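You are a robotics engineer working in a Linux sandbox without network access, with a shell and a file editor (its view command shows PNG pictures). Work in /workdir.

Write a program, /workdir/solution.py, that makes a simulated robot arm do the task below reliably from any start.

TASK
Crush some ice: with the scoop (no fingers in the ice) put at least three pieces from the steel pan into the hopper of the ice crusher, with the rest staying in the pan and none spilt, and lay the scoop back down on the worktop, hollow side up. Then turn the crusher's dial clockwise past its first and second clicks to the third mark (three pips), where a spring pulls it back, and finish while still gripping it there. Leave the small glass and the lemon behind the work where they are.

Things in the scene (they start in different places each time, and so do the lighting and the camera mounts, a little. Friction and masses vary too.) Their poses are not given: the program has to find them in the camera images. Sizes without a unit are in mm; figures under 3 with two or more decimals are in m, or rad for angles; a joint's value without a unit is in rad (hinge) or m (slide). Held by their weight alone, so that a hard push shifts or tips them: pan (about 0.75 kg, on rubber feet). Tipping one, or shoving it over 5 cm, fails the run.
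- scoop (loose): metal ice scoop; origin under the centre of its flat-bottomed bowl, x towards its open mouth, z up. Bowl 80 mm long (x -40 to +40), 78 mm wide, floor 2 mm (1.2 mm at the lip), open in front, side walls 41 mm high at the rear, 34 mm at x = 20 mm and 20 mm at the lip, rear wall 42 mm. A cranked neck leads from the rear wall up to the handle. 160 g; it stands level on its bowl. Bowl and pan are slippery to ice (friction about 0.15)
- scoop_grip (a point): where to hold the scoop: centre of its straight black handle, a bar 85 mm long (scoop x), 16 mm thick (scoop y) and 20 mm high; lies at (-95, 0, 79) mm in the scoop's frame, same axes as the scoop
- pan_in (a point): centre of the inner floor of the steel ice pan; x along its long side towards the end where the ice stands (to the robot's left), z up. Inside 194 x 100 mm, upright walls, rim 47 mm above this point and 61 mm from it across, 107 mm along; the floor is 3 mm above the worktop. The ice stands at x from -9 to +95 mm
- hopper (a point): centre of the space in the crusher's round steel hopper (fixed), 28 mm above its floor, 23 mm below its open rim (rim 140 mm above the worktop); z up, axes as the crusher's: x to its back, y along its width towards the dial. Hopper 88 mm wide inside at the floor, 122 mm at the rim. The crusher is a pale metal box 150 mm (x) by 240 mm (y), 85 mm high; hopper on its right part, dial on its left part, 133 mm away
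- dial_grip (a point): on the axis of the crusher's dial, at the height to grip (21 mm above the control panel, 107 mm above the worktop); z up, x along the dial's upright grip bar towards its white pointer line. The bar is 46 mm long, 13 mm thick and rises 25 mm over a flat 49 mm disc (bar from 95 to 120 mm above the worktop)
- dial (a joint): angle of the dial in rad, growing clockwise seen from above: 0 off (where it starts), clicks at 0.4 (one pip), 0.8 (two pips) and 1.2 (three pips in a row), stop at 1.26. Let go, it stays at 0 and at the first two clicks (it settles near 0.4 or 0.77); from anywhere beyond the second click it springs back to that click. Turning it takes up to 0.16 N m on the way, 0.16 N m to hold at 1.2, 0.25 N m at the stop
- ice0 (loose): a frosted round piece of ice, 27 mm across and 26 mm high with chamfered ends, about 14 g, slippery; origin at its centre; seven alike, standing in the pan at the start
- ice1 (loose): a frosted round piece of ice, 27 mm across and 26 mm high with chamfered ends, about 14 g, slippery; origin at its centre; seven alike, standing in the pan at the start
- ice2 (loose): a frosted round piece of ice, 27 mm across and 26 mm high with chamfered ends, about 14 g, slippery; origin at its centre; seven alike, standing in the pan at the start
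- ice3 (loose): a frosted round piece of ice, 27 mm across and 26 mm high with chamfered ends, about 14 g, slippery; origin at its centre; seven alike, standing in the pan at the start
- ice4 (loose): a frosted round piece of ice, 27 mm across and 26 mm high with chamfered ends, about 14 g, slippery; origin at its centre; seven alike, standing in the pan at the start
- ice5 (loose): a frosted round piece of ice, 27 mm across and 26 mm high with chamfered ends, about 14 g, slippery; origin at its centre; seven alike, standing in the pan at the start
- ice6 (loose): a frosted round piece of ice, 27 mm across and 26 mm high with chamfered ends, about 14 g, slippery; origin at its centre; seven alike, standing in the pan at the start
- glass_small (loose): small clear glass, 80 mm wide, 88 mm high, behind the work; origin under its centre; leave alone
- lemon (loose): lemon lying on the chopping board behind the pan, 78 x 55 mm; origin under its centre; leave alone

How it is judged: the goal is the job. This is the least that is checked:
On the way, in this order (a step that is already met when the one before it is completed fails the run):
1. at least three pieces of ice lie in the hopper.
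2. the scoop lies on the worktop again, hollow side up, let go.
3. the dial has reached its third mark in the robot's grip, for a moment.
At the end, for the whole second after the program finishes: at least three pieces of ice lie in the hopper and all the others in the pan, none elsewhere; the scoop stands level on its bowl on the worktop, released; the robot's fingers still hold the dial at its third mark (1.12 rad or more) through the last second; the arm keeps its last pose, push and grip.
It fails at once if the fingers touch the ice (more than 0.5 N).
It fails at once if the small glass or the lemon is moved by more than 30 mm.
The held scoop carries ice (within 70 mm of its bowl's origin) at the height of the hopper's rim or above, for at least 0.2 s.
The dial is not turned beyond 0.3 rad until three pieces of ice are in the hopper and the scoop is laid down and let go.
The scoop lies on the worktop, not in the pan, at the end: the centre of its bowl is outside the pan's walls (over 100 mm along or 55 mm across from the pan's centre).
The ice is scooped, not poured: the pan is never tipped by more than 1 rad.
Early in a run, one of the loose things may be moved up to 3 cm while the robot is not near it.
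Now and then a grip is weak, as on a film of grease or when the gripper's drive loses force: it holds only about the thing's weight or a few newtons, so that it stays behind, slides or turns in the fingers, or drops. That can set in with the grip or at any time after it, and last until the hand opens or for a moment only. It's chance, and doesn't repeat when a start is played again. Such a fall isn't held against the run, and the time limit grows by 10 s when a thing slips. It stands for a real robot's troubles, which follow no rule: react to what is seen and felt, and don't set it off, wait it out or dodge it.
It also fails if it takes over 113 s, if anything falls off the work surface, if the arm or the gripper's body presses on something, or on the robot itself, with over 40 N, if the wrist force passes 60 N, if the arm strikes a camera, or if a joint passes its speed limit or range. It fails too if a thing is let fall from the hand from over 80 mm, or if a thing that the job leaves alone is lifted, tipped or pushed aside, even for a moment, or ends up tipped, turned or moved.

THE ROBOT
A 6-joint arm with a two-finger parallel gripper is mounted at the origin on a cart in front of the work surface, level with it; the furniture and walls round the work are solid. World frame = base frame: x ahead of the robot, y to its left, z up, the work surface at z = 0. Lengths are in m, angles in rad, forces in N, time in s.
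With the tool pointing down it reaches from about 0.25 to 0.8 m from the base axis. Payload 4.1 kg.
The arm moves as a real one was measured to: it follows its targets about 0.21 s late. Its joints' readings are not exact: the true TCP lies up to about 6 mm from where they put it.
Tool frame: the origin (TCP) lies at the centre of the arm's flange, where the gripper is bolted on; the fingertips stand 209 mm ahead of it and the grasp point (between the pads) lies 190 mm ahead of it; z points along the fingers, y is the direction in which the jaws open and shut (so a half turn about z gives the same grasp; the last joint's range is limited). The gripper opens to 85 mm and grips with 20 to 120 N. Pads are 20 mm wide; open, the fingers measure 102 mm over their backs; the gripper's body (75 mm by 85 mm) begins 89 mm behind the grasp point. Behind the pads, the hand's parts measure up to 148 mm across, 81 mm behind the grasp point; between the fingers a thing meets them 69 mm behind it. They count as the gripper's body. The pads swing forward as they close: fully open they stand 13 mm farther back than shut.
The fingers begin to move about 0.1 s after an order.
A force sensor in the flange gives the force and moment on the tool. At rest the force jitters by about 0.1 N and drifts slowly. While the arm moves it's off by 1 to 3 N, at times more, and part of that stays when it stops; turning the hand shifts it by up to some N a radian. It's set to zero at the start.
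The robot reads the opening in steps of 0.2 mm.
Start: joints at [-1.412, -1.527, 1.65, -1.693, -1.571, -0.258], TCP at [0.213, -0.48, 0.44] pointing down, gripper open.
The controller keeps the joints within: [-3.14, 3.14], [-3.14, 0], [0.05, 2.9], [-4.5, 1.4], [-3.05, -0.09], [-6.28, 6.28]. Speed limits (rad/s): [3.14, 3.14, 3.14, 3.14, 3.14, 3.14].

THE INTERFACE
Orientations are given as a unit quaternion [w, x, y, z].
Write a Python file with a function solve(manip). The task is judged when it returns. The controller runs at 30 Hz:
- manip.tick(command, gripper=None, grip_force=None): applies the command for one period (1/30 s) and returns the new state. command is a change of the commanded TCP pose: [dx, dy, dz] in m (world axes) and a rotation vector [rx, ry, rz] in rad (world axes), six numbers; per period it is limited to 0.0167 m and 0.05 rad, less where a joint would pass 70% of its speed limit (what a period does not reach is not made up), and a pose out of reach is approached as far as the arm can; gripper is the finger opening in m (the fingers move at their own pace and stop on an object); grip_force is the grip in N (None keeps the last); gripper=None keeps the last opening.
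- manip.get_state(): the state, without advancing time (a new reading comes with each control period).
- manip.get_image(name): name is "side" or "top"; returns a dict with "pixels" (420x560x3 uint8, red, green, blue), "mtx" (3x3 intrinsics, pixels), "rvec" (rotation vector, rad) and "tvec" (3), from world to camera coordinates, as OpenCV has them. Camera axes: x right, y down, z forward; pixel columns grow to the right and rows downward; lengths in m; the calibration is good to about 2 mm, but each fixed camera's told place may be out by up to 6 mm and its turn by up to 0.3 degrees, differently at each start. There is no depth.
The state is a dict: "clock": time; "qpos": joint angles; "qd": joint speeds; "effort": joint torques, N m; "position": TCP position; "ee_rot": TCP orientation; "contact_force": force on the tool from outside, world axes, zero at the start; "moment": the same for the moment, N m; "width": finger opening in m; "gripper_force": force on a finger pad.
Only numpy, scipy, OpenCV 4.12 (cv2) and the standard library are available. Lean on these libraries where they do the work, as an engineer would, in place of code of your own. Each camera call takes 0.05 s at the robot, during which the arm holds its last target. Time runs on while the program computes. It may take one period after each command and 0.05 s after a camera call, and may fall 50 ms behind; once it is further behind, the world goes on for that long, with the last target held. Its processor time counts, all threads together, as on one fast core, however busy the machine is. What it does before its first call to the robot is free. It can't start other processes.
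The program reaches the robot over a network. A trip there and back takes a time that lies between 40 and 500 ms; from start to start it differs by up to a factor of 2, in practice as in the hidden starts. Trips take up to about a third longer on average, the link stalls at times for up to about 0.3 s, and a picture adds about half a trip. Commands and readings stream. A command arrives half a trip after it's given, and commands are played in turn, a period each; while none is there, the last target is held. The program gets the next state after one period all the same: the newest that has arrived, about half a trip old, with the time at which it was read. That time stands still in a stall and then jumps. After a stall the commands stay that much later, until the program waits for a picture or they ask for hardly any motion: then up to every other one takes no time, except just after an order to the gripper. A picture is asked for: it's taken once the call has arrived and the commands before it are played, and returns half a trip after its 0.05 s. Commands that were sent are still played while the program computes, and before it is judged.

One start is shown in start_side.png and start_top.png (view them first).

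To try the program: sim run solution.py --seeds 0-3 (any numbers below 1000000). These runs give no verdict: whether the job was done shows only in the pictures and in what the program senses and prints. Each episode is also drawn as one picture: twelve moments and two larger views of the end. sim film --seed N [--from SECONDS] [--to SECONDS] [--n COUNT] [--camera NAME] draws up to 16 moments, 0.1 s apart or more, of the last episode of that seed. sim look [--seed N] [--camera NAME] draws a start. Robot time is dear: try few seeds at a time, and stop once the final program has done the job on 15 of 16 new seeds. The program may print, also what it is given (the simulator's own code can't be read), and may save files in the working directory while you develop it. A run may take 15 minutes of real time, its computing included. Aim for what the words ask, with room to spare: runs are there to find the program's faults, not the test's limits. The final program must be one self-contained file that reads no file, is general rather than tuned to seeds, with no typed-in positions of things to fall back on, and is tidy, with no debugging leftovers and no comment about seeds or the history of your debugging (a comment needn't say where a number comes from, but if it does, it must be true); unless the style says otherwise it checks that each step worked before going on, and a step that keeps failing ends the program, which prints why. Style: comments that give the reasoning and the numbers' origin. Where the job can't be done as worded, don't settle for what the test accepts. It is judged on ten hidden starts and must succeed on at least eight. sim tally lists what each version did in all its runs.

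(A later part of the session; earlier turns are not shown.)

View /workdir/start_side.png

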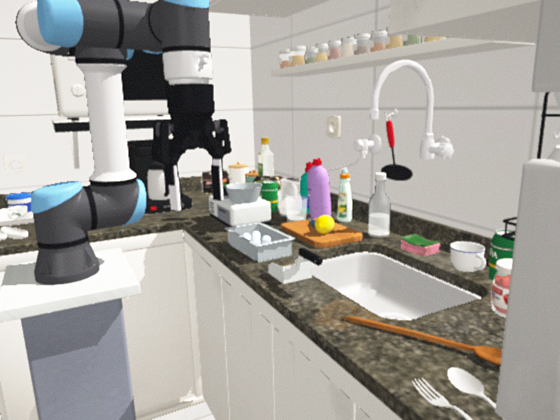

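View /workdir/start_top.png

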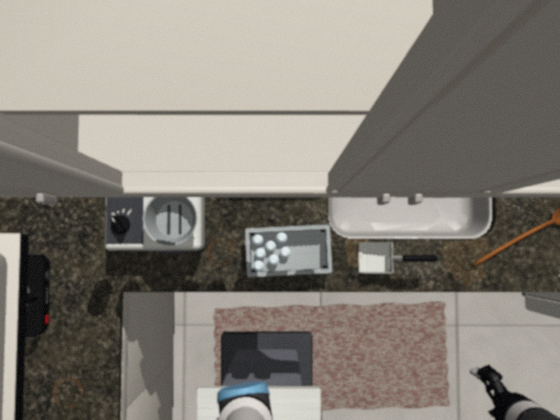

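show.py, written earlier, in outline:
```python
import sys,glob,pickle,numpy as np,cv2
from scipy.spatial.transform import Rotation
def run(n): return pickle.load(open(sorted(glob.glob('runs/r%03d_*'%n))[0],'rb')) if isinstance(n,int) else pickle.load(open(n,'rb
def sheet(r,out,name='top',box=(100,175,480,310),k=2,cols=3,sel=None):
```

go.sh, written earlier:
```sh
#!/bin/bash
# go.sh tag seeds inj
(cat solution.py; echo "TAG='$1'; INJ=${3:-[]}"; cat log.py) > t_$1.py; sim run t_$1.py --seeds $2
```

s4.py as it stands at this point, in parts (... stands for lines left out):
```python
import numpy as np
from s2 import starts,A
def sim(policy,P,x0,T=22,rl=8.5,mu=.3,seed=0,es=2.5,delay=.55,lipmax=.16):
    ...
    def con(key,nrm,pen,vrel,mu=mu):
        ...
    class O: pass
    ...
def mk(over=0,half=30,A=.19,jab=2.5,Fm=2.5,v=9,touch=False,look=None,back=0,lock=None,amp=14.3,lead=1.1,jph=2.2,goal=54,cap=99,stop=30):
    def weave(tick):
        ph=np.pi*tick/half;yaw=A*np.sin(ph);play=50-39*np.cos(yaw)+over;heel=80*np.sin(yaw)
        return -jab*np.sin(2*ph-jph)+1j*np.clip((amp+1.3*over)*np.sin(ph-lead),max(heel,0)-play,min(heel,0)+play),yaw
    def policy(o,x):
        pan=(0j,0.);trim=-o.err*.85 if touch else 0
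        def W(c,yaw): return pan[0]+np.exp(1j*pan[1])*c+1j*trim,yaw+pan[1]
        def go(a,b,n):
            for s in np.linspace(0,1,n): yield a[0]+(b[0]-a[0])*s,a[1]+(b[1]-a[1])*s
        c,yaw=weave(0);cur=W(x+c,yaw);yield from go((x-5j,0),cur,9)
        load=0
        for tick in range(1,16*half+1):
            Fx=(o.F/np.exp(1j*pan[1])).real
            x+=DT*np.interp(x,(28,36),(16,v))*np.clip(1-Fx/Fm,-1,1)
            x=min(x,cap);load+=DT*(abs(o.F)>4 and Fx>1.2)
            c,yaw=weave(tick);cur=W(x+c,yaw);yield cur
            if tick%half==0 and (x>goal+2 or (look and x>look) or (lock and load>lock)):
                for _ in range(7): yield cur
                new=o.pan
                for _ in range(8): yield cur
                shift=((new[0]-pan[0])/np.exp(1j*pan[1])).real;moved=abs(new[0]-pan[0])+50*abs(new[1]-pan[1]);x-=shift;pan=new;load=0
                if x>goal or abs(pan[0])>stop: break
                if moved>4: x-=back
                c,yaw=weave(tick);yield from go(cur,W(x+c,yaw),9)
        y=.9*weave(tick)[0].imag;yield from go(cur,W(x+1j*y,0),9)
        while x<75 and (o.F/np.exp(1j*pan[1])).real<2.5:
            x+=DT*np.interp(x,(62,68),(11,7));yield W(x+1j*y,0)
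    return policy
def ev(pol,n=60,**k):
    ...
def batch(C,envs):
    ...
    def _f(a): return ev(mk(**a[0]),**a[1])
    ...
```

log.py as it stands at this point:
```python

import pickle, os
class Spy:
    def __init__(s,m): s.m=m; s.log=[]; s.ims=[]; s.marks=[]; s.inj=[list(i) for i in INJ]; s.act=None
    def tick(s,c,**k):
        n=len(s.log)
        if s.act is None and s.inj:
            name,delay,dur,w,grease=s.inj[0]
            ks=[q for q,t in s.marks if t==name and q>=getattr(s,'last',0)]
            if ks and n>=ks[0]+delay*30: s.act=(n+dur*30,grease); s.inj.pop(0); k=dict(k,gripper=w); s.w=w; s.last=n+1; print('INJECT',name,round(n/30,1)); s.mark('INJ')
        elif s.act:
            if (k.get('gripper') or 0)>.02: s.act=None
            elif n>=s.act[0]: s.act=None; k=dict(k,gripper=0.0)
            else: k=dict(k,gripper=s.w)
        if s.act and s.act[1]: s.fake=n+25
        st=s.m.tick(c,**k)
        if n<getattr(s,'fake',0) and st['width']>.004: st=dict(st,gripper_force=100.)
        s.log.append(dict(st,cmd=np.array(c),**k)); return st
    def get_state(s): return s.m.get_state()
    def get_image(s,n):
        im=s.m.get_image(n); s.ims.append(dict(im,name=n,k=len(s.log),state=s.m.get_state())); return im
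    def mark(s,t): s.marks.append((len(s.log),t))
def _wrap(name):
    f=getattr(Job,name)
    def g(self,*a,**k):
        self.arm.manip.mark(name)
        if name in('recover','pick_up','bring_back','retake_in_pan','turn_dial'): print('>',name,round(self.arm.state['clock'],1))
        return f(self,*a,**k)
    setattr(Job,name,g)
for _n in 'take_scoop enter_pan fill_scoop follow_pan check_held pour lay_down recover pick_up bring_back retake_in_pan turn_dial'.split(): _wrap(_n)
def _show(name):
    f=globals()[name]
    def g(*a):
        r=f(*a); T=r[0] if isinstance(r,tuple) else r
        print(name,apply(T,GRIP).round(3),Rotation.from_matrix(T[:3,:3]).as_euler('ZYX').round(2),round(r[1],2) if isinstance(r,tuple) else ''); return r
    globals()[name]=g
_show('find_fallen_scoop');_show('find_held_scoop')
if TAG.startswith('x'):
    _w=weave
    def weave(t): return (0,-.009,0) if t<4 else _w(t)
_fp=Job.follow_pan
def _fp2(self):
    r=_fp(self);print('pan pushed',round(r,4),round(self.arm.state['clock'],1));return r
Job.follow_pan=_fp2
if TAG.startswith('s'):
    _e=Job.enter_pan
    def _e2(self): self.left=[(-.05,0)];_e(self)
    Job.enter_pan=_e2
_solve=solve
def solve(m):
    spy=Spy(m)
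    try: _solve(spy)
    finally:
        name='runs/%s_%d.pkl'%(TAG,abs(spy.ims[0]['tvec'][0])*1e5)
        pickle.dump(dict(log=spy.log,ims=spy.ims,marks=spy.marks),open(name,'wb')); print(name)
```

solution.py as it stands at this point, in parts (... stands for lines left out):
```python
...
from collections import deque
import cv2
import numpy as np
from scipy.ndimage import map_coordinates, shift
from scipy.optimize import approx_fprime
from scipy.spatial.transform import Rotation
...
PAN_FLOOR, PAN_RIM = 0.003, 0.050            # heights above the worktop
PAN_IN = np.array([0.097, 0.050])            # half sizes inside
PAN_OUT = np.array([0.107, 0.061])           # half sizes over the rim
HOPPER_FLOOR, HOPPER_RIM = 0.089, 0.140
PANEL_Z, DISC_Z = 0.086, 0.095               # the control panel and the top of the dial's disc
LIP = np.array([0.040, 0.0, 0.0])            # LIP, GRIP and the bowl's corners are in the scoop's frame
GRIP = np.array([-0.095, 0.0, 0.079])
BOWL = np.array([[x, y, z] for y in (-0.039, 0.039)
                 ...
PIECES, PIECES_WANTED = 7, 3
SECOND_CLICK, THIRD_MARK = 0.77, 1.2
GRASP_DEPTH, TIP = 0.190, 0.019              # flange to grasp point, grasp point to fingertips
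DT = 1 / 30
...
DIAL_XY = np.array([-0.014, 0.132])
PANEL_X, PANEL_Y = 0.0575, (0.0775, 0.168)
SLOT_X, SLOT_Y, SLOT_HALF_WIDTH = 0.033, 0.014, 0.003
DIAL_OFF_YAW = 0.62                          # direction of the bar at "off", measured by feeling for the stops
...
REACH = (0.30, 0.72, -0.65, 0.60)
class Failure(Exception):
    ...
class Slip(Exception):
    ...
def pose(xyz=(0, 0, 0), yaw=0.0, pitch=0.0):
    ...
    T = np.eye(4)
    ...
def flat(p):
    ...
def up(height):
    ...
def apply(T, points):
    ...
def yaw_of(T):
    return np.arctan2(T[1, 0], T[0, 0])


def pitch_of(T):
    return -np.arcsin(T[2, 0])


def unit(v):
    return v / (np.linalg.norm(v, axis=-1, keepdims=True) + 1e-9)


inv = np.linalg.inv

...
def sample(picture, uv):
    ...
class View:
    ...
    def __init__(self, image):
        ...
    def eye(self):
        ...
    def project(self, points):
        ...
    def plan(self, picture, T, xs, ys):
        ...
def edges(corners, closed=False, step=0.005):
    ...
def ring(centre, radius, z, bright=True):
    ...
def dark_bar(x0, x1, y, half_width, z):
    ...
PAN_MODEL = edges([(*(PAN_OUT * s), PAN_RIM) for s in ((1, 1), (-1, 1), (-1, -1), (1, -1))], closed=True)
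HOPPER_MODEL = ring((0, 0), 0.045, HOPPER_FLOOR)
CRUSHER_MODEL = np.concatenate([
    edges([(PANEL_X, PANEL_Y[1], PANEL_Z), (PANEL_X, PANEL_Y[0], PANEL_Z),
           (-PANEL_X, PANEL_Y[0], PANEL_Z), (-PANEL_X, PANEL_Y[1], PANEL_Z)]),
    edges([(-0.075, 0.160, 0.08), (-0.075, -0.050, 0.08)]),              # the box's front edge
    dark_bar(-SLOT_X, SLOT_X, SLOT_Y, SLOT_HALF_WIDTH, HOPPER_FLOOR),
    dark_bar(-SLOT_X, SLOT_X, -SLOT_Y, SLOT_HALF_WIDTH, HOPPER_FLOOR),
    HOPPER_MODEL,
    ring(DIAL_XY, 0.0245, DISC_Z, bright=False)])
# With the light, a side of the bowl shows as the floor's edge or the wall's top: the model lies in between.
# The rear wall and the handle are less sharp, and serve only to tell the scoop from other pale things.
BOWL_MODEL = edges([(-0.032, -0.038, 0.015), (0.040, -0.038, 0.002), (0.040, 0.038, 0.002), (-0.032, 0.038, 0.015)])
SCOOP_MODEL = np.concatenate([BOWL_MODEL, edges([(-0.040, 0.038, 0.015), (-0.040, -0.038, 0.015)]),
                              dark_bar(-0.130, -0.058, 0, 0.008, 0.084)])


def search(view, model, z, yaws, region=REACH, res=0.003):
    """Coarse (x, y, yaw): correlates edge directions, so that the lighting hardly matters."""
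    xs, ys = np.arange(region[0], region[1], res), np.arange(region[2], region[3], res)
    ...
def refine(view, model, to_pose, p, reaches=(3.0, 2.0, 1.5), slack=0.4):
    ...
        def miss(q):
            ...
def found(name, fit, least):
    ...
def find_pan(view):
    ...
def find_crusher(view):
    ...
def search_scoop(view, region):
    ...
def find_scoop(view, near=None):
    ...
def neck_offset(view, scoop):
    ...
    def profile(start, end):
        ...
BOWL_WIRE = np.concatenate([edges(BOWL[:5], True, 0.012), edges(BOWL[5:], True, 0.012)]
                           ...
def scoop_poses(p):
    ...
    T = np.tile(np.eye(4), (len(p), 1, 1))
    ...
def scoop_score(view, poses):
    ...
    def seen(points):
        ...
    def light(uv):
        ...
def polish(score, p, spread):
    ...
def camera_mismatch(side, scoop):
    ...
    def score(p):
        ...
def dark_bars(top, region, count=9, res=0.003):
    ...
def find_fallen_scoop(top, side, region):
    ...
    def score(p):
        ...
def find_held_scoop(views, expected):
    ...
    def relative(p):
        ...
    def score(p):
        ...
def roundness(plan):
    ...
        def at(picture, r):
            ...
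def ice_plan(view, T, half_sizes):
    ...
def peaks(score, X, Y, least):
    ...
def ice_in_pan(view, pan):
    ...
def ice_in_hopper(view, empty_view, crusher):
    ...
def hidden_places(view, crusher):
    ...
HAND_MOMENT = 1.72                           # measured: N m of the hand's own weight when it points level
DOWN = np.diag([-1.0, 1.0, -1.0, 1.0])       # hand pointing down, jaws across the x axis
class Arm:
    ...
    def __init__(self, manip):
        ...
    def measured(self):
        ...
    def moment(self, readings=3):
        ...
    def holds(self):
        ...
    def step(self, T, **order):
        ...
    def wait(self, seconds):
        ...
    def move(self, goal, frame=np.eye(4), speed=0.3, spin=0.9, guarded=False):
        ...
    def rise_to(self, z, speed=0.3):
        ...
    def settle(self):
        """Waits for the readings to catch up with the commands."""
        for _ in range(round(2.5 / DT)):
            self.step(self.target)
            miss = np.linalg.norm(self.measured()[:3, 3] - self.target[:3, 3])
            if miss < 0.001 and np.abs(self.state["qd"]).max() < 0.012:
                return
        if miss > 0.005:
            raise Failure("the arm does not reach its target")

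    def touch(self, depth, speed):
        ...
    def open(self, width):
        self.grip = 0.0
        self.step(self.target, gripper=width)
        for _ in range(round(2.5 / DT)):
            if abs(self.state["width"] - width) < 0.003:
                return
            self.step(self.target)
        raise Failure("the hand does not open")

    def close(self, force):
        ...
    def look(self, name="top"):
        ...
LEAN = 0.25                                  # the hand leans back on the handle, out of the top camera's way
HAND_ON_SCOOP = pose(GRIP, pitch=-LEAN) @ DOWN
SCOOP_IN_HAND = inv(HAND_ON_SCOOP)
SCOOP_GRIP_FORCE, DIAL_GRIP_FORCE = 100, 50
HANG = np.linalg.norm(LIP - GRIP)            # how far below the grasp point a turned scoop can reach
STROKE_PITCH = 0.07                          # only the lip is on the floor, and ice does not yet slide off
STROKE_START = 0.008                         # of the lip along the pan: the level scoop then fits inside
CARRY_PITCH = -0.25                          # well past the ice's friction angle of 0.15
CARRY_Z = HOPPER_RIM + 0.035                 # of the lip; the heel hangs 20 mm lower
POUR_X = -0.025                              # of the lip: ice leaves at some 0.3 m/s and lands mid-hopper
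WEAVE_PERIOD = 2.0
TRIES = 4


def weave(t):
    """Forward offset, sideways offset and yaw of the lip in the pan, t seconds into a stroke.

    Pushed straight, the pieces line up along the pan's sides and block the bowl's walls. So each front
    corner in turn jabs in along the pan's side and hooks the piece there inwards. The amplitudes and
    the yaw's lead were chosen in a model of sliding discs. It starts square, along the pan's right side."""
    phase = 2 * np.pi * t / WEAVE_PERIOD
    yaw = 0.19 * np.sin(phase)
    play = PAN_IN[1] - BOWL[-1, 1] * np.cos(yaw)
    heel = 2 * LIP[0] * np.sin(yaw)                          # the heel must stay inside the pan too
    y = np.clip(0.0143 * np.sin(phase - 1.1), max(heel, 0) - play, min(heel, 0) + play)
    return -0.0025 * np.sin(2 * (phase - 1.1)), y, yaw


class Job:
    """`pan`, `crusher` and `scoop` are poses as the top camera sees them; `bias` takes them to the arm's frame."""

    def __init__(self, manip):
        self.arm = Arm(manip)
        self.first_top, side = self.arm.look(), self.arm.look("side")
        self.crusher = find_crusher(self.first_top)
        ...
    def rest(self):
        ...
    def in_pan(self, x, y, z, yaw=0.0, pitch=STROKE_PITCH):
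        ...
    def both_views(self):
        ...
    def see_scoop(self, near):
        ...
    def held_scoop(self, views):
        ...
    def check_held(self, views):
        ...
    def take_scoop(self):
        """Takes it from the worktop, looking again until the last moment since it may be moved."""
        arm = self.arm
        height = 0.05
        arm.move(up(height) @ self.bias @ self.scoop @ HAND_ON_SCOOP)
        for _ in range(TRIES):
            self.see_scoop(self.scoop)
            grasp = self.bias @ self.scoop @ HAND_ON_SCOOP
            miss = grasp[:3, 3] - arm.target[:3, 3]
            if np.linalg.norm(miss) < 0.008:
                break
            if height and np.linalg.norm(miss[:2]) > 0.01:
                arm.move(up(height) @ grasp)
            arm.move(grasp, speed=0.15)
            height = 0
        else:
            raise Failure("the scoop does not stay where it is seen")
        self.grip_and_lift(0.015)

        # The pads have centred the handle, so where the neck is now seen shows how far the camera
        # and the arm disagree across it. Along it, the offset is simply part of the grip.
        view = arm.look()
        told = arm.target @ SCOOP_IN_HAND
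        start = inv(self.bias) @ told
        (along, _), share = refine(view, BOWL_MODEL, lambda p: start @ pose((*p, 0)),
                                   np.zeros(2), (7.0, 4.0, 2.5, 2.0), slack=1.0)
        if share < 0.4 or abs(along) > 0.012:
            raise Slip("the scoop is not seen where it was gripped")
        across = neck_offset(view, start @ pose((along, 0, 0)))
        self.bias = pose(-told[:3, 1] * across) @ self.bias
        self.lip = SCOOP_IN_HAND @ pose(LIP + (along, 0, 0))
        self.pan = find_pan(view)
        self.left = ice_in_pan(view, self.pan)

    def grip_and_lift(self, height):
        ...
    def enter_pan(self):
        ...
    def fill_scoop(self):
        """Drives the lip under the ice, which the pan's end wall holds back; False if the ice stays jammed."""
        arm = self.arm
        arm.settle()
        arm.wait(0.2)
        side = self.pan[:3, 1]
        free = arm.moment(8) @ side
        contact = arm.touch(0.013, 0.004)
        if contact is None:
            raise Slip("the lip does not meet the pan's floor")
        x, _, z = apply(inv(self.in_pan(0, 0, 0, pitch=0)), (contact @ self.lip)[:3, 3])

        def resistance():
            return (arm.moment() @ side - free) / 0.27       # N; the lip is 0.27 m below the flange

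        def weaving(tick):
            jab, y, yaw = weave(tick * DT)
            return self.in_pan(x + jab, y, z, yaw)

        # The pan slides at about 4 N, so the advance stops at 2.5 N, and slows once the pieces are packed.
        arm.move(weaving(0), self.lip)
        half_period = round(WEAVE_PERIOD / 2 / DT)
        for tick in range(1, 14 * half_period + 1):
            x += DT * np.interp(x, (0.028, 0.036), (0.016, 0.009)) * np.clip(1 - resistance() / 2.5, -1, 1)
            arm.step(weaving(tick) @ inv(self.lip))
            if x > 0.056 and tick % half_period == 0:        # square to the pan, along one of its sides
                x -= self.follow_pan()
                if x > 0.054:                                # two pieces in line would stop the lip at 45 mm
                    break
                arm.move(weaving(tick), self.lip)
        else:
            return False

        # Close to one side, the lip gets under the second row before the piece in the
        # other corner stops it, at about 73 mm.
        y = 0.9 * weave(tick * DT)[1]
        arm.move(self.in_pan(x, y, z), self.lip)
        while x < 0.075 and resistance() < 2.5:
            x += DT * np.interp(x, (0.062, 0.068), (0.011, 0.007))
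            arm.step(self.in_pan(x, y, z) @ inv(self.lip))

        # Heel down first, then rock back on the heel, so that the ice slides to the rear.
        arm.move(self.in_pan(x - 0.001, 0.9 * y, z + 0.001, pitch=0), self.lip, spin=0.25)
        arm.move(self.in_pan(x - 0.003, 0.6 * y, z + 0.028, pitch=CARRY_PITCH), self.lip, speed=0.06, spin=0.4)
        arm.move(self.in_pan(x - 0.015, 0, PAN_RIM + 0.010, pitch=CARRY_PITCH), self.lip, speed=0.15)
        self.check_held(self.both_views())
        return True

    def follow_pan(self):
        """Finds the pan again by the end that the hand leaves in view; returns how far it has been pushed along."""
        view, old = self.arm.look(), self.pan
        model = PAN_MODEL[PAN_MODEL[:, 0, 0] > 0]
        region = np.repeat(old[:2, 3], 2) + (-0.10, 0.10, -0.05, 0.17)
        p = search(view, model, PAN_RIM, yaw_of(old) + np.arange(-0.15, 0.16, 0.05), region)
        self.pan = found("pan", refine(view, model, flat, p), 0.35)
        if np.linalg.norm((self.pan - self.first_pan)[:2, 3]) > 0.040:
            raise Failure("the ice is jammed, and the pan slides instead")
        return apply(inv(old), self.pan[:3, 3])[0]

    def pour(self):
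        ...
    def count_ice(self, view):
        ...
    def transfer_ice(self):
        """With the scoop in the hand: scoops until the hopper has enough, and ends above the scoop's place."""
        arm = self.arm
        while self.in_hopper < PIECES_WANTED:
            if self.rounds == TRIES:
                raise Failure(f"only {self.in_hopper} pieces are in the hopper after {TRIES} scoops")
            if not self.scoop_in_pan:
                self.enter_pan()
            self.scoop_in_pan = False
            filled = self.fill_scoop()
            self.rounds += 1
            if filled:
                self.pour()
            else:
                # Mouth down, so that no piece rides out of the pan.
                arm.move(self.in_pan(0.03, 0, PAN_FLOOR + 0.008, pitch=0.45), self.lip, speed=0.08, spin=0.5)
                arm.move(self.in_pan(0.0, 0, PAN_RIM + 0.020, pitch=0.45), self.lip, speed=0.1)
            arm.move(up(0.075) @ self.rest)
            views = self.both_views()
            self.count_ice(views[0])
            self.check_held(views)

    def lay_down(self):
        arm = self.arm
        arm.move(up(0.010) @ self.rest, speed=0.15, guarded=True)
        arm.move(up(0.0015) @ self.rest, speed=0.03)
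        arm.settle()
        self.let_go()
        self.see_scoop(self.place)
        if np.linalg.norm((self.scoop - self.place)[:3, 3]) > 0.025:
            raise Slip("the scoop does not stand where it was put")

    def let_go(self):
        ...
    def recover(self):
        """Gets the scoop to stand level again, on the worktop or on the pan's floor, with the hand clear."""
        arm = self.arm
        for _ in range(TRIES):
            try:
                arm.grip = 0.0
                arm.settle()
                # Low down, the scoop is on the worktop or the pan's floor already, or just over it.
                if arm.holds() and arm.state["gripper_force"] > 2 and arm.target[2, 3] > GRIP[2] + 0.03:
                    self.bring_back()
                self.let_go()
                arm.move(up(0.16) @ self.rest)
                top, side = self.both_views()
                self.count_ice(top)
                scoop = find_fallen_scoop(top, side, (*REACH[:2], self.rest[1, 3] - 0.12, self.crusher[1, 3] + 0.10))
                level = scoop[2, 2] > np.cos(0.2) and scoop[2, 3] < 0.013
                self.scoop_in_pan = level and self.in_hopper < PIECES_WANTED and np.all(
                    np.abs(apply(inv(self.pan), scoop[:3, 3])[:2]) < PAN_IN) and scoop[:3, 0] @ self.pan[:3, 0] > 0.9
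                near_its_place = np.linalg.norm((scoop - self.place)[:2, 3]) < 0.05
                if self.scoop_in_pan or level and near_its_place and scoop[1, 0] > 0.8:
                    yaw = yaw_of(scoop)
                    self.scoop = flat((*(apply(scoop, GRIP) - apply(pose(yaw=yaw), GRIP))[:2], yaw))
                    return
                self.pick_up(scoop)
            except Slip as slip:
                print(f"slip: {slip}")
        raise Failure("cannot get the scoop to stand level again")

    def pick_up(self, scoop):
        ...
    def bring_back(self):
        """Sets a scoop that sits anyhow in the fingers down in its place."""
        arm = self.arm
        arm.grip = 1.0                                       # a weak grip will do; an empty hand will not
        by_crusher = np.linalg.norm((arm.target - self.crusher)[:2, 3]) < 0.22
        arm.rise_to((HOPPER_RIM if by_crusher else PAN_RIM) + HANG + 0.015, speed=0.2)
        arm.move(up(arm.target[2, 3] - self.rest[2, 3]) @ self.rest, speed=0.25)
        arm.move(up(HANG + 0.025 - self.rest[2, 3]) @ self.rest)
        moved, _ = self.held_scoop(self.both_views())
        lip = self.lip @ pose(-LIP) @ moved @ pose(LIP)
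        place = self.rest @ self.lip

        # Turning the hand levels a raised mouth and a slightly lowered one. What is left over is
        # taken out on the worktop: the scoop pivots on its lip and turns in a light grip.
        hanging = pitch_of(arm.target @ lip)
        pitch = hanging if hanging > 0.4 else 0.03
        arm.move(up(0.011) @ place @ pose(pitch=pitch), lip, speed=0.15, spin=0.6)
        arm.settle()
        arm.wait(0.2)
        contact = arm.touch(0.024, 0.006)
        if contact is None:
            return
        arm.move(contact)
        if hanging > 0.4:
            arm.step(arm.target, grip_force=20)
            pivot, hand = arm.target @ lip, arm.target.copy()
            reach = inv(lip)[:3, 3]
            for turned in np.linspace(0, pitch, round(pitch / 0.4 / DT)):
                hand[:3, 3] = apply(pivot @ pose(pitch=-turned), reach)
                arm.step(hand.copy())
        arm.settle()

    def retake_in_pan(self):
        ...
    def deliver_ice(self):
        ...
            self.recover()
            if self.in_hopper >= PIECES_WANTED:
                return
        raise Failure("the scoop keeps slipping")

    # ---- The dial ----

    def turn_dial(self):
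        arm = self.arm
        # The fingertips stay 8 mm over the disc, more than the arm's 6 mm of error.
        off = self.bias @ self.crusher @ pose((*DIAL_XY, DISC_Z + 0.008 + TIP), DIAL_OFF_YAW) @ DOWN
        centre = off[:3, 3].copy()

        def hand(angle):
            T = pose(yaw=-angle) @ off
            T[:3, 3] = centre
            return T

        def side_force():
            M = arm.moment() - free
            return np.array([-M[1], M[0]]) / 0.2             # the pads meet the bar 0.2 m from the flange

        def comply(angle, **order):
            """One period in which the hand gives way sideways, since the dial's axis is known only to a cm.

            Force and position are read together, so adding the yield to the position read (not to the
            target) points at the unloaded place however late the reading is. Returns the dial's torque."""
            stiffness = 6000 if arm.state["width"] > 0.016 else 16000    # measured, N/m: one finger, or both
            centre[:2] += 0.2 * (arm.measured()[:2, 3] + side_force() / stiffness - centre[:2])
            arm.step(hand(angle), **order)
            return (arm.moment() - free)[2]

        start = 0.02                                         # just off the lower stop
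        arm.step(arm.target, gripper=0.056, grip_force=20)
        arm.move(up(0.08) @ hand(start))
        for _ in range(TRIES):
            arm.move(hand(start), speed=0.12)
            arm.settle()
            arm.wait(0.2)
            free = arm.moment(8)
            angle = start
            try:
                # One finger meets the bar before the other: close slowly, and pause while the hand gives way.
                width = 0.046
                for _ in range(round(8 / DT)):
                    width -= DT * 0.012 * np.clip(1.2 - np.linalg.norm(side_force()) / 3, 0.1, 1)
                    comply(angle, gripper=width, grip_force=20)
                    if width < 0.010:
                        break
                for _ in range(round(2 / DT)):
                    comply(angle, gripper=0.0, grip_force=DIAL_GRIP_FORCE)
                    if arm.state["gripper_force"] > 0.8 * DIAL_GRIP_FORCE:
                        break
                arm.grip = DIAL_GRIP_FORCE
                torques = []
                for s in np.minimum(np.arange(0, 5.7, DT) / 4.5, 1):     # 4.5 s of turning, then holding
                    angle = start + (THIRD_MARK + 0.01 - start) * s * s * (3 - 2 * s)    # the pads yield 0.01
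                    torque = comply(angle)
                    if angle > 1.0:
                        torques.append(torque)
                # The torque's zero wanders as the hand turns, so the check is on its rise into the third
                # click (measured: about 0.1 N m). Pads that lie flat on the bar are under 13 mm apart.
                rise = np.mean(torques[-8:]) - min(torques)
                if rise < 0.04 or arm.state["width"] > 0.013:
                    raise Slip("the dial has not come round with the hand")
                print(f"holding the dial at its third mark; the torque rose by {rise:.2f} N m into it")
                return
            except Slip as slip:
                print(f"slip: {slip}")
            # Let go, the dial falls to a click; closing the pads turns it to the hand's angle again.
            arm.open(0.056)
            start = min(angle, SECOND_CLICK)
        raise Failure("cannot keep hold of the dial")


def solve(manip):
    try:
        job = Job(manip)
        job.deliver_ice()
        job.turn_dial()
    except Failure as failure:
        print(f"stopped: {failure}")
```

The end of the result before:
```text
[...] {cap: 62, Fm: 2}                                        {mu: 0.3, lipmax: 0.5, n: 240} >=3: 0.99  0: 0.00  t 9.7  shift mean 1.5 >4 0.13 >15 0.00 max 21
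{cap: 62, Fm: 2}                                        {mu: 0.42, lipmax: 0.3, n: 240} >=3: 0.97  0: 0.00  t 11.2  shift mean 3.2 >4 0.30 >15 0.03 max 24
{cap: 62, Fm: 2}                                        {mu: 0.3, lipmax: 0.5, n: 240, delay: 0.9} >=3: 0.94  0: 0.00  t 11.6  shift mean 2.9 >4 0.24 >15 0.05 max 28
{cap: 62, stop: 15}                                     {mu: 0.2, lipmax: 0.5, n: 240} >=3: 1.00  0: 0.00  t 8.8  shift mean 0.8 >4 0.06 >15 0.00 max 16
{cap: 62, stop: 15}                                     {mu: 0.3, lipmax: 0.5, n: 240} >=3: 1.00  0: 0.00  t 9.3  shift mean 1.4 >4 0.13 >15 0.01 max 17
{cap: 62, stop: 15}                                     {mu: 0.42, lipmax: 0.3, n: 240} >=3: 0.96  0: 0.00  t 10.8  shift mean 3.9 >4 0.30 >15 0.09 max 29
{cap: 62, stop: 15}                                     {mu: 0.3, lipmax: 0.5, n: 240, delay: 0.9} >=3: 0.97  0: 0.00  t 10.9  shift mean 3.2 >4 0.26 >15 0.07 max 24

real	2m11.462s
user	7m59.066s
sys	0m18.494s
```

```bash
cd /workdir && cat > tm.py <<'E'
from show import *; from solution import *; import glob
LIPM=edges([(0.040,-0.028,0.002),(0.040,0.028,0.002)])
for f in sorted(glob.glob('runs/*')):
    r=run(f)
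    if 'r000' in f: continue
    ims=[i for i in r['ims'] if i['state']['width']<.02 and i['name']=='top']
    im=ims[0];v=View(im);s=im['state']
    H=np.eye(4);H[:3,:3]=Rotation.from_quat(s['ee_rot'],scalar_first=True).as_matrix();H[:3,3]=s['position'];st=H@up(.19)@SCOOP_IN_HAND
    p,q=refine(v,BOWL_MODEL,lambda p:st@pose((*p,0)),np.zeros(2),(7,4,2.5,2),slack=1.)
    p2,q2=refine(v,LIPM,lambda p:st@pose((p[0],0,0)),np.zeros(1),(6,3,2),slack=1.)
    sh=[]
    for i in r['ims'][:4]:
        if i['name']=='top' and i['state']['width']>.05:
            vv=View(i);sh.append(round(refine(vv,BOWL_MODEL,flat,search_scoop(vv,REACH),(5,3,2.5,2),slack=1.)[1],2))
    out='%-18s along %.1f/%.2f lip %.1f/%.2f standing %s'%(f,p[0]*1e3,q,p2[0]*1e3,q2,[float(x) for x in sh])
    L=r['log'];k=[k for k,t in r.get('marks',[]) if t=='turn_dial']
    if k and L[-1]['gripper_force']>40:
        D=L[k[0]:];k1=next(i for i,l in enumerate(D) if l.get('gripper') is not None and l['gripper']<.0501)
        g=next(i for i,l in enumerate(D) if l['gripper_force']>45)
        out+=' | hold-free %.3f width %.4f %.4f peak %.0f'%(np.mean([l['moment'][2] for l in D[-8:]])-np.mean([l['moment'][2] for l in D[k1-8:k1]]),D[g+8]['width'],D[-1]['width'],max(np.hypot(*(l['moment']-D[k1]['moment'])[:2]) for l in D[g+20:])/.2)
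    print(out)
E
python3 tm.py
```

```text
runs/a_6193.pkl    along 0.6/0.82 lip 0.7/1.00 standing [0.91, 0.93, 0.93]
runs/b_5348.pkl    along 0.9/1.00 lip 0.9/1.00 standing [1.0, 1.0, 1.0] | hold-free 0.190 width 0.0092 0.0092 peak 2
runs/d_3139.pkl    along 0.2/1.00 lip 0.2/1.00 standing [1.0, 1.0, 1.0] | hold-free 0.164 width 0.0092 0.0092 peak 4
runs/f_4111.pkl    along -0.1/1.00 lip -0.0/1.00 standing [1.0, 1.0, 1.0] | hold-free 0.191 width 0.0092 0.0092 peak 10
runs/g_4181.pkl    along 0.7/1.00 lip 0.6/1.00 standing [0.93, 0.93, 0.93] | hold-free 0.148 width 0.0092 0.0092 peak 3
runs/h_5817.pkl    along 0.0/1.00 lip -0.0/1.00 standing [1.0, 1.0, 1.0] | hold-free 0.103 width 0.0092 0.0092 peak 12
runs/m_47.pkl      along 0.5/0.44 lip 0.5/1.00 standing [0.69, 0.78, 0.8]
runs/n_7265.pkl    along 0.3/1.00 lip 0.3/1.00 standing [0.98, 0.98, 1.0] | hold-free 0.165 width 0.0092 0.0092 peak 7
runs/p_47.pkl      along 0.5/0.38 lip 0.4/1.00 standing [0.69, 0.8, 0.82] | hold-free 0.159 width 0.0092 0.0092 peak 6
runs/q_7265.pkl    along 0.2/0.96 lip 0.2/1.00 standing [0.98, 1.0, 1.0]
runs/r001_1195.pkl along 0.9/0.71 lip 0.9/1.00 standing [0.8, 0.84, 0.67]
runs/r002_8539.pkl along 1.2/1.00 lip 1.3/1.00 standing [1.0, 1.0, 1.0]
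runs/r003_3718.pkl along 1.1/1.00 lip 1.1/1.00 standing [1.0, 1.0, 1.0, 1.0]
runs/r004_2491.pkl along 1.1/0.96 lip 1.2/1.00 standing [0.87, 0.87, 0.93]
runs/r005_1512.pkl along 1.0/1.00 lip 1.2/1.00 standing [1.0, 1.0, 1.0]
runs/r006_4174.pkl along 1.1/0.96 lip 1.3/1.00 standing [1.0, 0.98, 0.98]
runs/s_1747.pkl    along 0.2/0.96 lip 0.2/1.00 standing [0.84, 1.0, 0.98] | hold-free 0.263 width 0.0092 0.0092 peak 12
runs/u_422.pkl     along 0.5/1.00 lip 0.5/1.00 standing [1.0, 1.0, 1.0] | hold-free 0.107 width 0.0092 0.0092 peak 22
runs/xa_6193.pkl   along -0.2/0.91 lip -0.2/1.00 standing [0.91, 0.89, 0.93] | hold-free 0.031 width 0.0092 0.0092 peak 4
runs/xc_2658.pkl   along 0.5/1.00 lip 0.4/1.00 standing [1.0, 1.0, 1.0] | hold-free 0.224 width 0.0092 0.0092 peak 14
runs/xe_2695.pkl   along 0.2/0.84 lip 0.3/1.00 standing [1.0, 0.8, 0.8] | hold-free 0.100 width 0.0092 0.0092 peak 14
```

```bash
cd /workdir && python3 - <<'E'
s=open('solution.py').read()
def rep(a,b,n=1):
    global s
    assert s.count(a)==n,(a,s.count(a))
    s=s.replace(a,b)
rep('''SCOOP_MODEL = np.concatenate([BOWL_MODEL,''','''LIP_MODEL = edges([(0.040, -0.028, 0.002), (0.040, 0.028, 0.002)])
SCOOP_MODEL = np.concatenate([BOWL_MODEL,''')
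rep('''        (along, _), share = refine(view, BOWL_MODEL, lambda p: start @ pose((*p, 0)),
                                   np.zeros(2), (7.0, 4.0, 2.5, 2.0), slack=1.0)
''','''        (along,), share = refine(view, LIP_MODEL, lambda p: start @ pose((*p, 0, 0)),
                                 np.zeros(1), (6.0, 3.0, 2.0), slack=1.0)
''')
# weave
rep('WEAVE_PERIOD = 2.0','WEAVE_TICKS = 35                             # periods for the lip to cross the pan once')
a=s.index('def weave(t):');b=s.index('class Job:')
s=s[:a]+'''def weave(tick):
    """Forward offset, sideways offset and yaw of the lip in the pan, `tick` periods into a stroke.

    Pushed straight, the pieces line up along the pan's sides and block the bowl's walls. So each front
    corner in turn jabs in along the pan's side, hooks the piece there inwards and draws back from it.
    The amplitudes, phases and pace were chosen in a model of sliding discs in a sliding pan.
    It starts square, along the pan's right side."""
    phase = np.pi * tick / WEAVE_TICKS
    yaw = 0.19 * np.sin(phase)
    play = PAN_IN[1] - BOWL[-1, 1] * np.cos(yaw) + 0.001     # 1 mm over, so that the corner hugs the side
    heel = 2 * LIP[0] * np.sin(yaw)                          # the heel must stay inside the pan too
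    y = np.clip(0.0146 * np.sin(phase - 1.05), max(heel, 0) - play, min(heel, 0) + play)
    return -0.0053 * np.sin(2 * phase - 2.2), y, yaw


'''+s[b:]
a=s.index("        # The pan slides at about 4 N");b=s.index("        # Close to one side")
s=s[:a]+'''        # The pan slides at about 5 N, so the advance stops at half that, and slows once the pieces are packed.
        arm.move(weaving(0), self.lip)
        start = self.pan
        for tick in range(1, 12 * WEAVE_TICKS + 1):
            x += DT * np.interp(x, (0.028, 0.036), (0.016, 0.011)) * np.clip(1 - resistance() / 2.4, -1, 1)
            x = min(x, 0.062)                                # the jabs then stay short of the last row
            arm.step(weaving(tick) @ inv(self.lip))
            if x > 0.060 and tick % WEAVE_TICKS == 0:        # square to the pan, along one of its sides
                x -= self.follow_pan()
                # Two pieces in line would stop the lip at 45 mm. If they stay jammed and the pan slides
                # instead, a part load is taken: fewer pieces jam less in the next stroke.
                if x > 0.057 or apart(self.pan, start) > 0.015 or apart(self.pan, self.first_pan) > 0.030:
                    break
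                arm.move(weaving(tick), self.lip)

'''+s[b:]
rep('weave(tick * DT)','weave(tick)',2)
rep('''"""Drives the lip under the ice, which the pan's end wall holds back; False if the ice stays jammed."""
        arm = self.arm
''','''"""Drives the lip under the ice, which the pan's end wall holds back, and lifts the load."""
        arm = self.arm
''')
rep('''        self.check_held(self.both_views())
        return True
''','''        self.check_held(self.both_views())
''')
rep('''        if np.linalg.norm((self.pan - self.first_pan)[:2, 3]) > 0.040:
            raise Failure("the ice is jammed, and the pan slides instead")
''','')
rep('''            if not self.scoop_in_pan:
                self.enter_pan()
''','''            if apart(self.pan, self.first_pan) > 0.040:
                raise Failure("the pan has slid too far to risk another stroke")
            if not self.scoop_in_pan:
                self.enter_pan()
''')
a=s.index("            filled = self.fill_scoop()");b=s.index("            arm.move(up(0.075) @ self.rest)")
s=s[:a]+'''            self.fill_scoop()
            self.rounds += 1
            self.pour()
'''+s[b:]
rep('''def unit(v):''','''def apart(A, B):
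    """Level distance between two poses."""
    return np.linalg.norm((A - B)[:2, 3])


def unit(v):''')
rep('np.linalg.norm((self.scoop - self.place)[:3, 3]) > 0.025','apart(self.scoop, self.place) > 0.025')
rep('np.linalg.norm((scoop - self.place)[:2, 3]) < 0.05','apart(scoop, self.place) < 0.05')
rep('np.linalg.norm((arm.target - self.crusher)[:2, 3]) < 0.22','apart(arm.target, self.crusher) < 0.22')
# dial
a=s.index("    def turn_dial(self):");b=s.index("def solve(manip)")
s=s[:a]+'''    def turn_dial(self):
        """Level places and forces are complex numbers here, so that a turn is a product."""
        arm = self.arm
        # The fingertips stay 8 mm over the disc, more than the arm's 6 mm of error.
        off = self.bias @ self.crusher @ pose((*DIAL_XY, DISC_Z + 0.008 + TIP), DIAL_OFF_YAW) @ DOWN
        centre = complex(*off[:2, 3])

        def hand(angle):
            T = pose(yaw=-angle) @ off
            T[:2, 3] = centre.real, centre.imag
            return T

        def side_force():
            return 1j * complex(*(arm.moment() - free)[:2]) / 0.2    # the pads are 0.2 m from the flange

        def unloaded():
            """Where the hand would feel no side force. Force and position are read together, so this
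            holds however late the reading is."""
            stiffness = 6000 if arm.state["width"] > 0.016 else 16000    # measured, N/m: one finger, or both
            return complex(*arm.measured()[:2, 3]) + side_force() / stiffness

        def comply(angle, lead=0, **order):
            """One period in which the hand gives way sideways, since the dial's axis is known only to a cm."""
            nonlocal centre
            centre += 0.2 * (unloaded() + lead - centre)
            arm.step(hand(angle), **order)

        def grip(angle):
            """One finger meets the bar before the other: closes slowly, and pauses while the hand gives way."""
            width = 0.046
            for _ in range(round(8 / DT)):
                width -= DT * 0.012 * np.clip(1.2 - abs(side_force()) / 3, 0.1, 1)
                comply(angle, gripper=width, grip_force=20)
                if width < 0.010:
                    break
            for _ in range(round(1.2 / DT)):
                comply(angle, gripper=0.0, grip_force=DIAL_GRIP_FORCE)
            arm.grip = DIAL_GRIP_FORCE

        start = 0.02                                         # just off the lower stop
        arm.step(arm.target, gripper=0.056, grip_force=20)
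        arm.move(up(0.08) @ hand(start))
        for _ in range(TRIES):
            arm.move(hand(start), speed=0.12)
            arm.settle()
            arm.wait(0.2)
            free = arm.moment(8)
            angle = start
            try:
                grip(start)
                first, torques = unloaded(), []
                for s in np.minimum(np.arange(0, 5.7, DT) / 4.5, 1):     # 4.5 s of turning, then holding
                    angle = start + (THIRD_MARK + 0.01 - start) * s * s * (3 - 2 * s)    # the pads yield 0.01
                    # Gripped off centre, the hand goes round the axis. Its way so far gives the radius
                    # (least squares, damped over the first 0.15 rad), and that the way just ahead.
                    turned = np.exp(1j * yaw_of(arm.measured() @ inv(hand(start))))
                    radius = (unloaded() - first) * np.conj(turned - 1) / (abs(turned - 1) ** 2 + 0.15 ** 2)
                    comply(angle, radius * (np.exp(1j * (start - angle)) - turned))
                    if angle > 1.0:
                        torques.append(arm.moment()[2])
                # The torque's zero wanders as the hand turns, so the check is on its rise into the third
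                # click (measured: about 0.1 N m). Pads that lie flat on the bar read 9 mm; a lag of the
                # dial by 0.1 rad would part them by 2 mm more.
                rise = np.mean(torques[-8:]) - min(torques)
                if rise < 0.04 or arm.state["width"] > 0.011:
                    raise Slip("the dial has not come round with the hand")
                print(f"holding the dial at its third mark; the torque rose by {rise:.2f} N m into it")
                return
            except Slip as slip:
                print(f"slip: {slip}")
            # Let go, the dial falls to a click; closing the pads turns it to the hand's angle again.
            arm.open(0.056)
            start = min(angle, SECOND_CLICK)
        raise Failure("cannot keep hold of the dial")


'''+s[b:]
open('solution.py','w').write(s)
l=open('log.py').read()
l=l.replace("if t<4 else _w(t)","if t<140 else _w(t)")
open('log.py','w').write(l)
E
./go.sh q2 100; ./go.sh u2 105
```

```text
seed 100: ran (57.58 s, 0.92 s of it while the program computed)
  peaks (forces smoothed over 0.04 s; joint_speed as a share of its limit): {'wrist_N': 11.83, 'joint_speed': 0.34}
  printed:
    pan pushed 0.0001 19.0
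    find_held_scoop [-0.093  0.     0.08 ] [0.   0.06 0.  ] 0.0
    4 pieces seen in the hopper, 3 in the pan
    find_held_scoop [-0.094  0.     0.079] [0.   0.07 0.  ] 0.0
    > turn_dial 38.4
    holding the dial at its third mark; the torque rose by 0.13 N m into it
    runs/q2_7265.pkl
seed 100 drawn, picture: /workdir/pics/film_39_100.png
1 run
seed 105: ran (67.58 s, 2.15 s of it while the program computed)
  peaks (forces smoothed over 0.04 s; joint_speed as a share of its limit): {'wrist_N': 11.24, 'joint_speed': 0.32}
  printed:
    slip: the grip has lost its force
    > recover 7.1
    0 pieces seen in the hopper, 7 in the pan
    find_fallen_scoop [ 0.495 -0.364  0.082] [ 1.49 -0.03  0.  ] 
    pan pushed 0.004 29.0
    find_held_scoop [-0.095  0.     0.08 ] [0.   0.06 0.  ] 0.0
    4 pieces seen in the hopper, 3 in the pan
    find_held_scoop [-0.098  0.     0.082] [ 0.   -0.01  0.  ] 0.0
    > turn_dial 49.0
    holding the dial at its third mark; the torque rose by 0.08 N m into it
    runs/u2_422.pkl
seed 105 drawn, picture: /workdir/pics/film_40_105.png
1 run
```

```bash
cd /workdir && python3 - <<'E'
s=open('solution.py').read()
a='''            for _ in range(round(1.2 / DT)):
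                comply(angle, gripper=0.0, grip_force=DIAL_GRIP_FORCE)
'''
b='''            for _ in range(round(2.5 / DT)):
                comply(angle, gripper=0.0, grip_force=DIAL_GRIP_FORCE)
                if arm.state["gripper_force"] > 0.8 * DIAL_GRIP_FORCE and abs(side_force()) < 2:
                    break
'''
assert a in s
open('solution.py','w').write(s.replace(a,b))
from show import *
r=run('runs/u2_422.pkl');plot(r,'/tmp/c.png',53,70,W=1400,H=120)
E
```

View /tmp/c.png

View /workdir/pics/film_40_105.png

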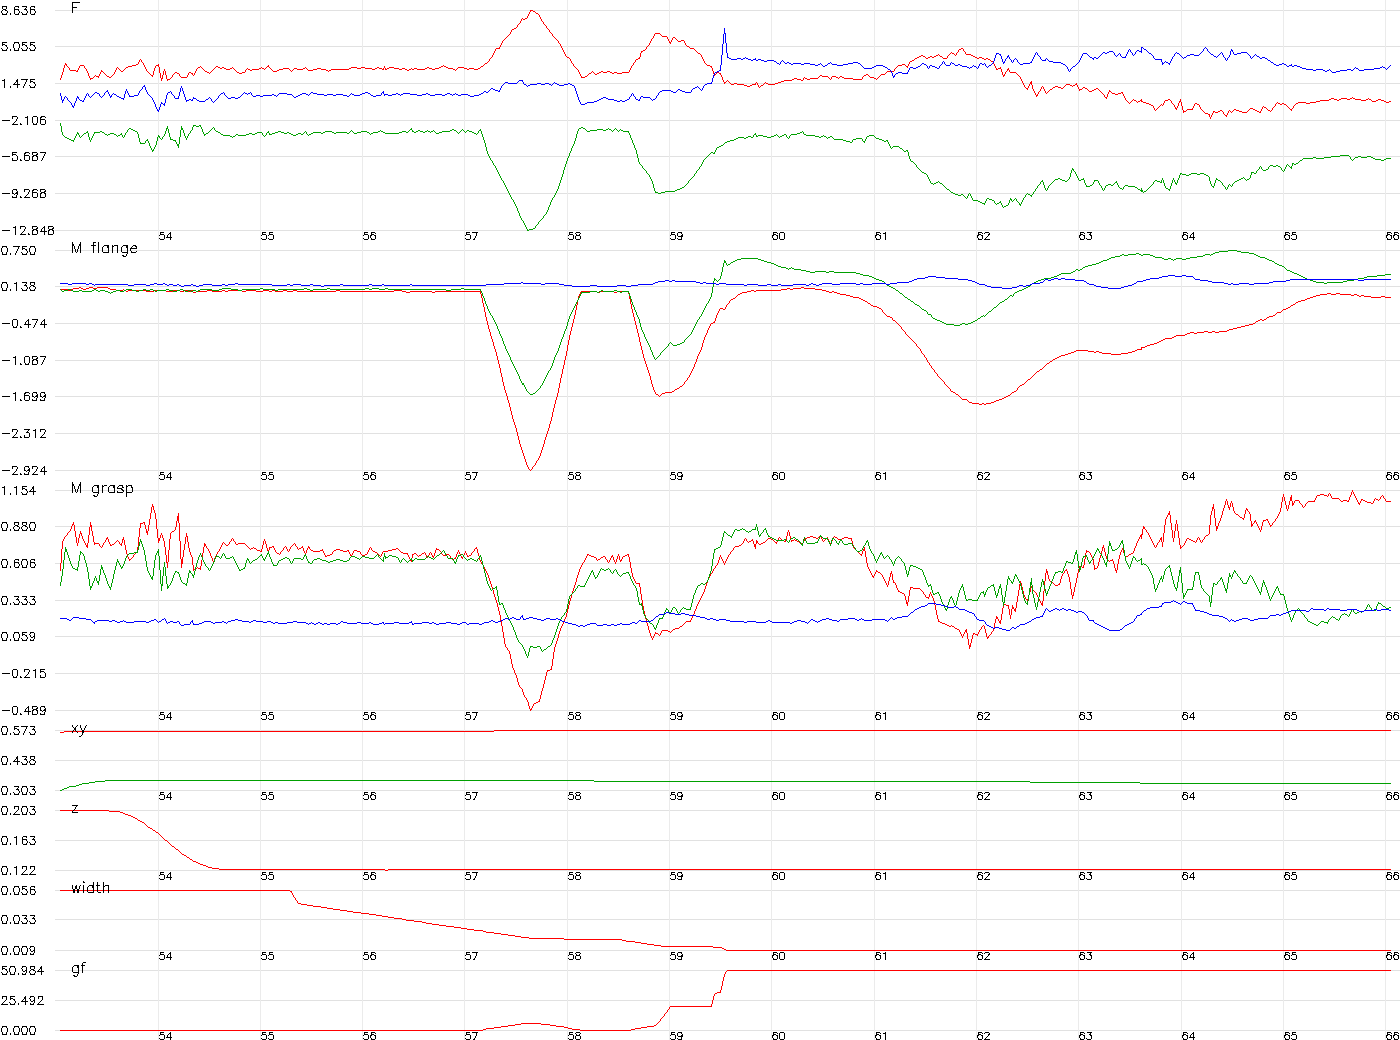

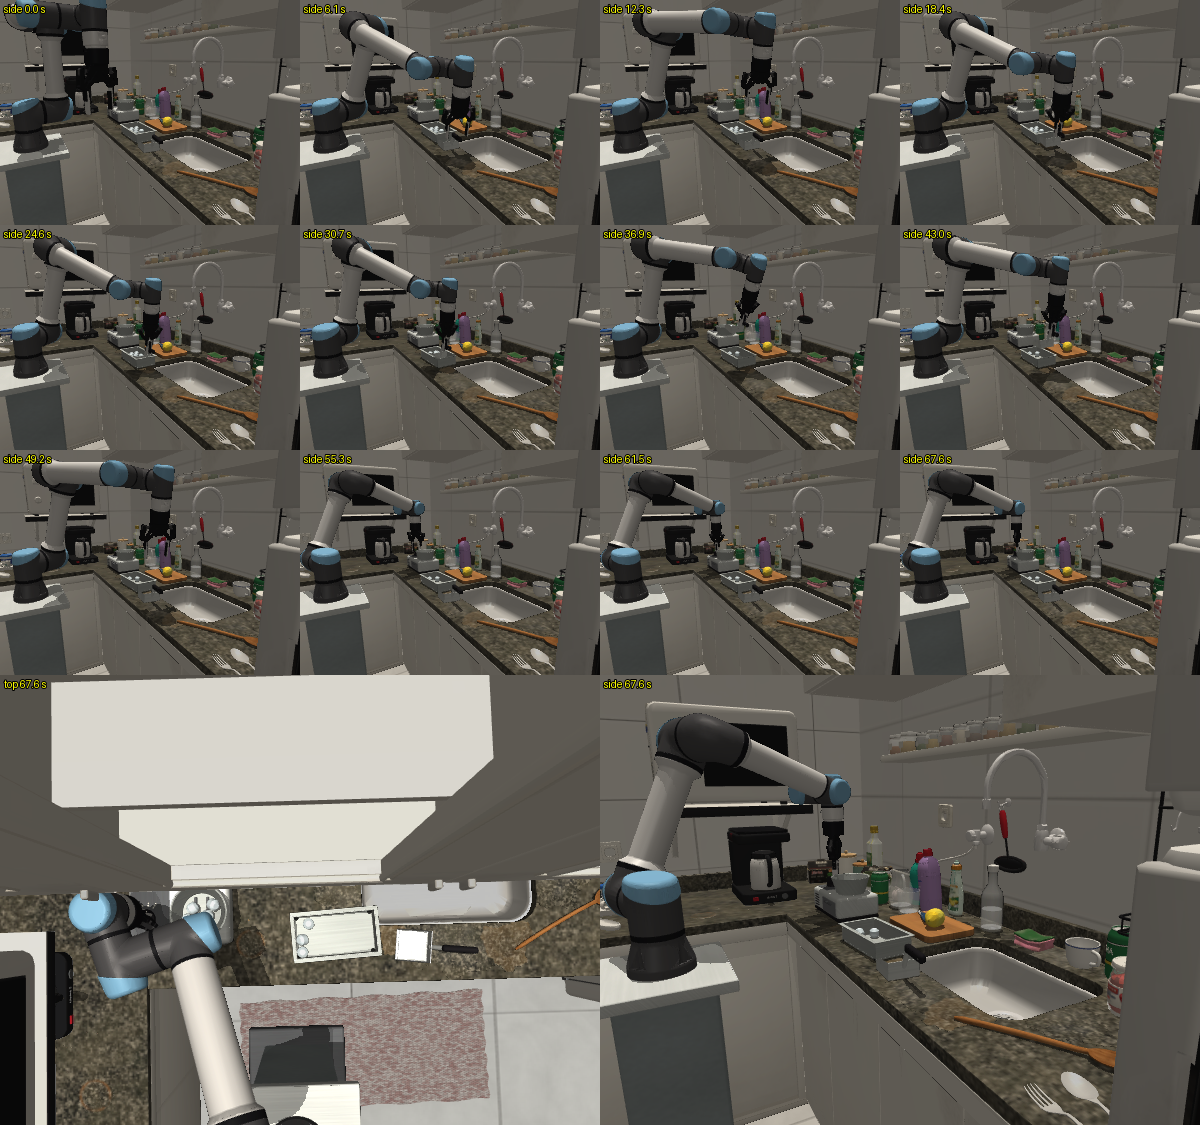

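```bash
cd /workdir && python3 - <<'E'
s=open('solution.py').read()
def rep(a,b,n=1):
    global s
    assert s.count(a)==n,(a,s.count(a))
    s=s.replace(a,b)
rep('''        start = self.pan
        for tick in range(1, 12 * WEAVE_TICKS + 1):''','''        start, last = self.pan, 10 * WEAVE_TICKS
        for tick in range(1, last + 1):''')
rep('''            if x > 0.060 and tick % WEAVE_TICKS == 0:        # square to the pan, along one of its sides
''','''            square = tick % WEAVE_TICKS == 0                 # to the pan, and along one of its sides
            if square and (x > 0.060 or tick == last):
''')
open('solution.py','w').write(s)
E
cat >> log.py <<'E'
if TAG.startswith('y'):
    _w=weave;_fs=Job.fill_scoop
    def _fs2(self):
        global weave
        weave=_w if self.rounds else (lambda t:(0,-.002,0))
        _fs(self)
    Job.fill_scoop=_fs2
E
./go.sh y 14
```

```text
seed 14: ran (56.81 s, 1.14 s of it while the program computed)
  peaks (forces smoothed over 0.04 s; joint_speed as a share of its limit): {'wrist_N': 12.62, 'joint_speed': 0.31}
  printed:
    pan pushed 0.0002 20.3
    find_held_scoop [-0.101  0.     0.088] [0.   0.04 0.  ] 0.0
    3 pieces seen in the hopper, 4 in the pan
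    find_held_scoop [-0.103  0.     0.08 ] [0.   0.02 0.  ] 0.0
    > turn_dial 38.7
    holding the dial at its third mark; the torque rose by 0.10 N m into it
    runs/y_1851.pkl
seed 14 drawn, picture: /workdir/pics/film_41_14.png
1 run
```

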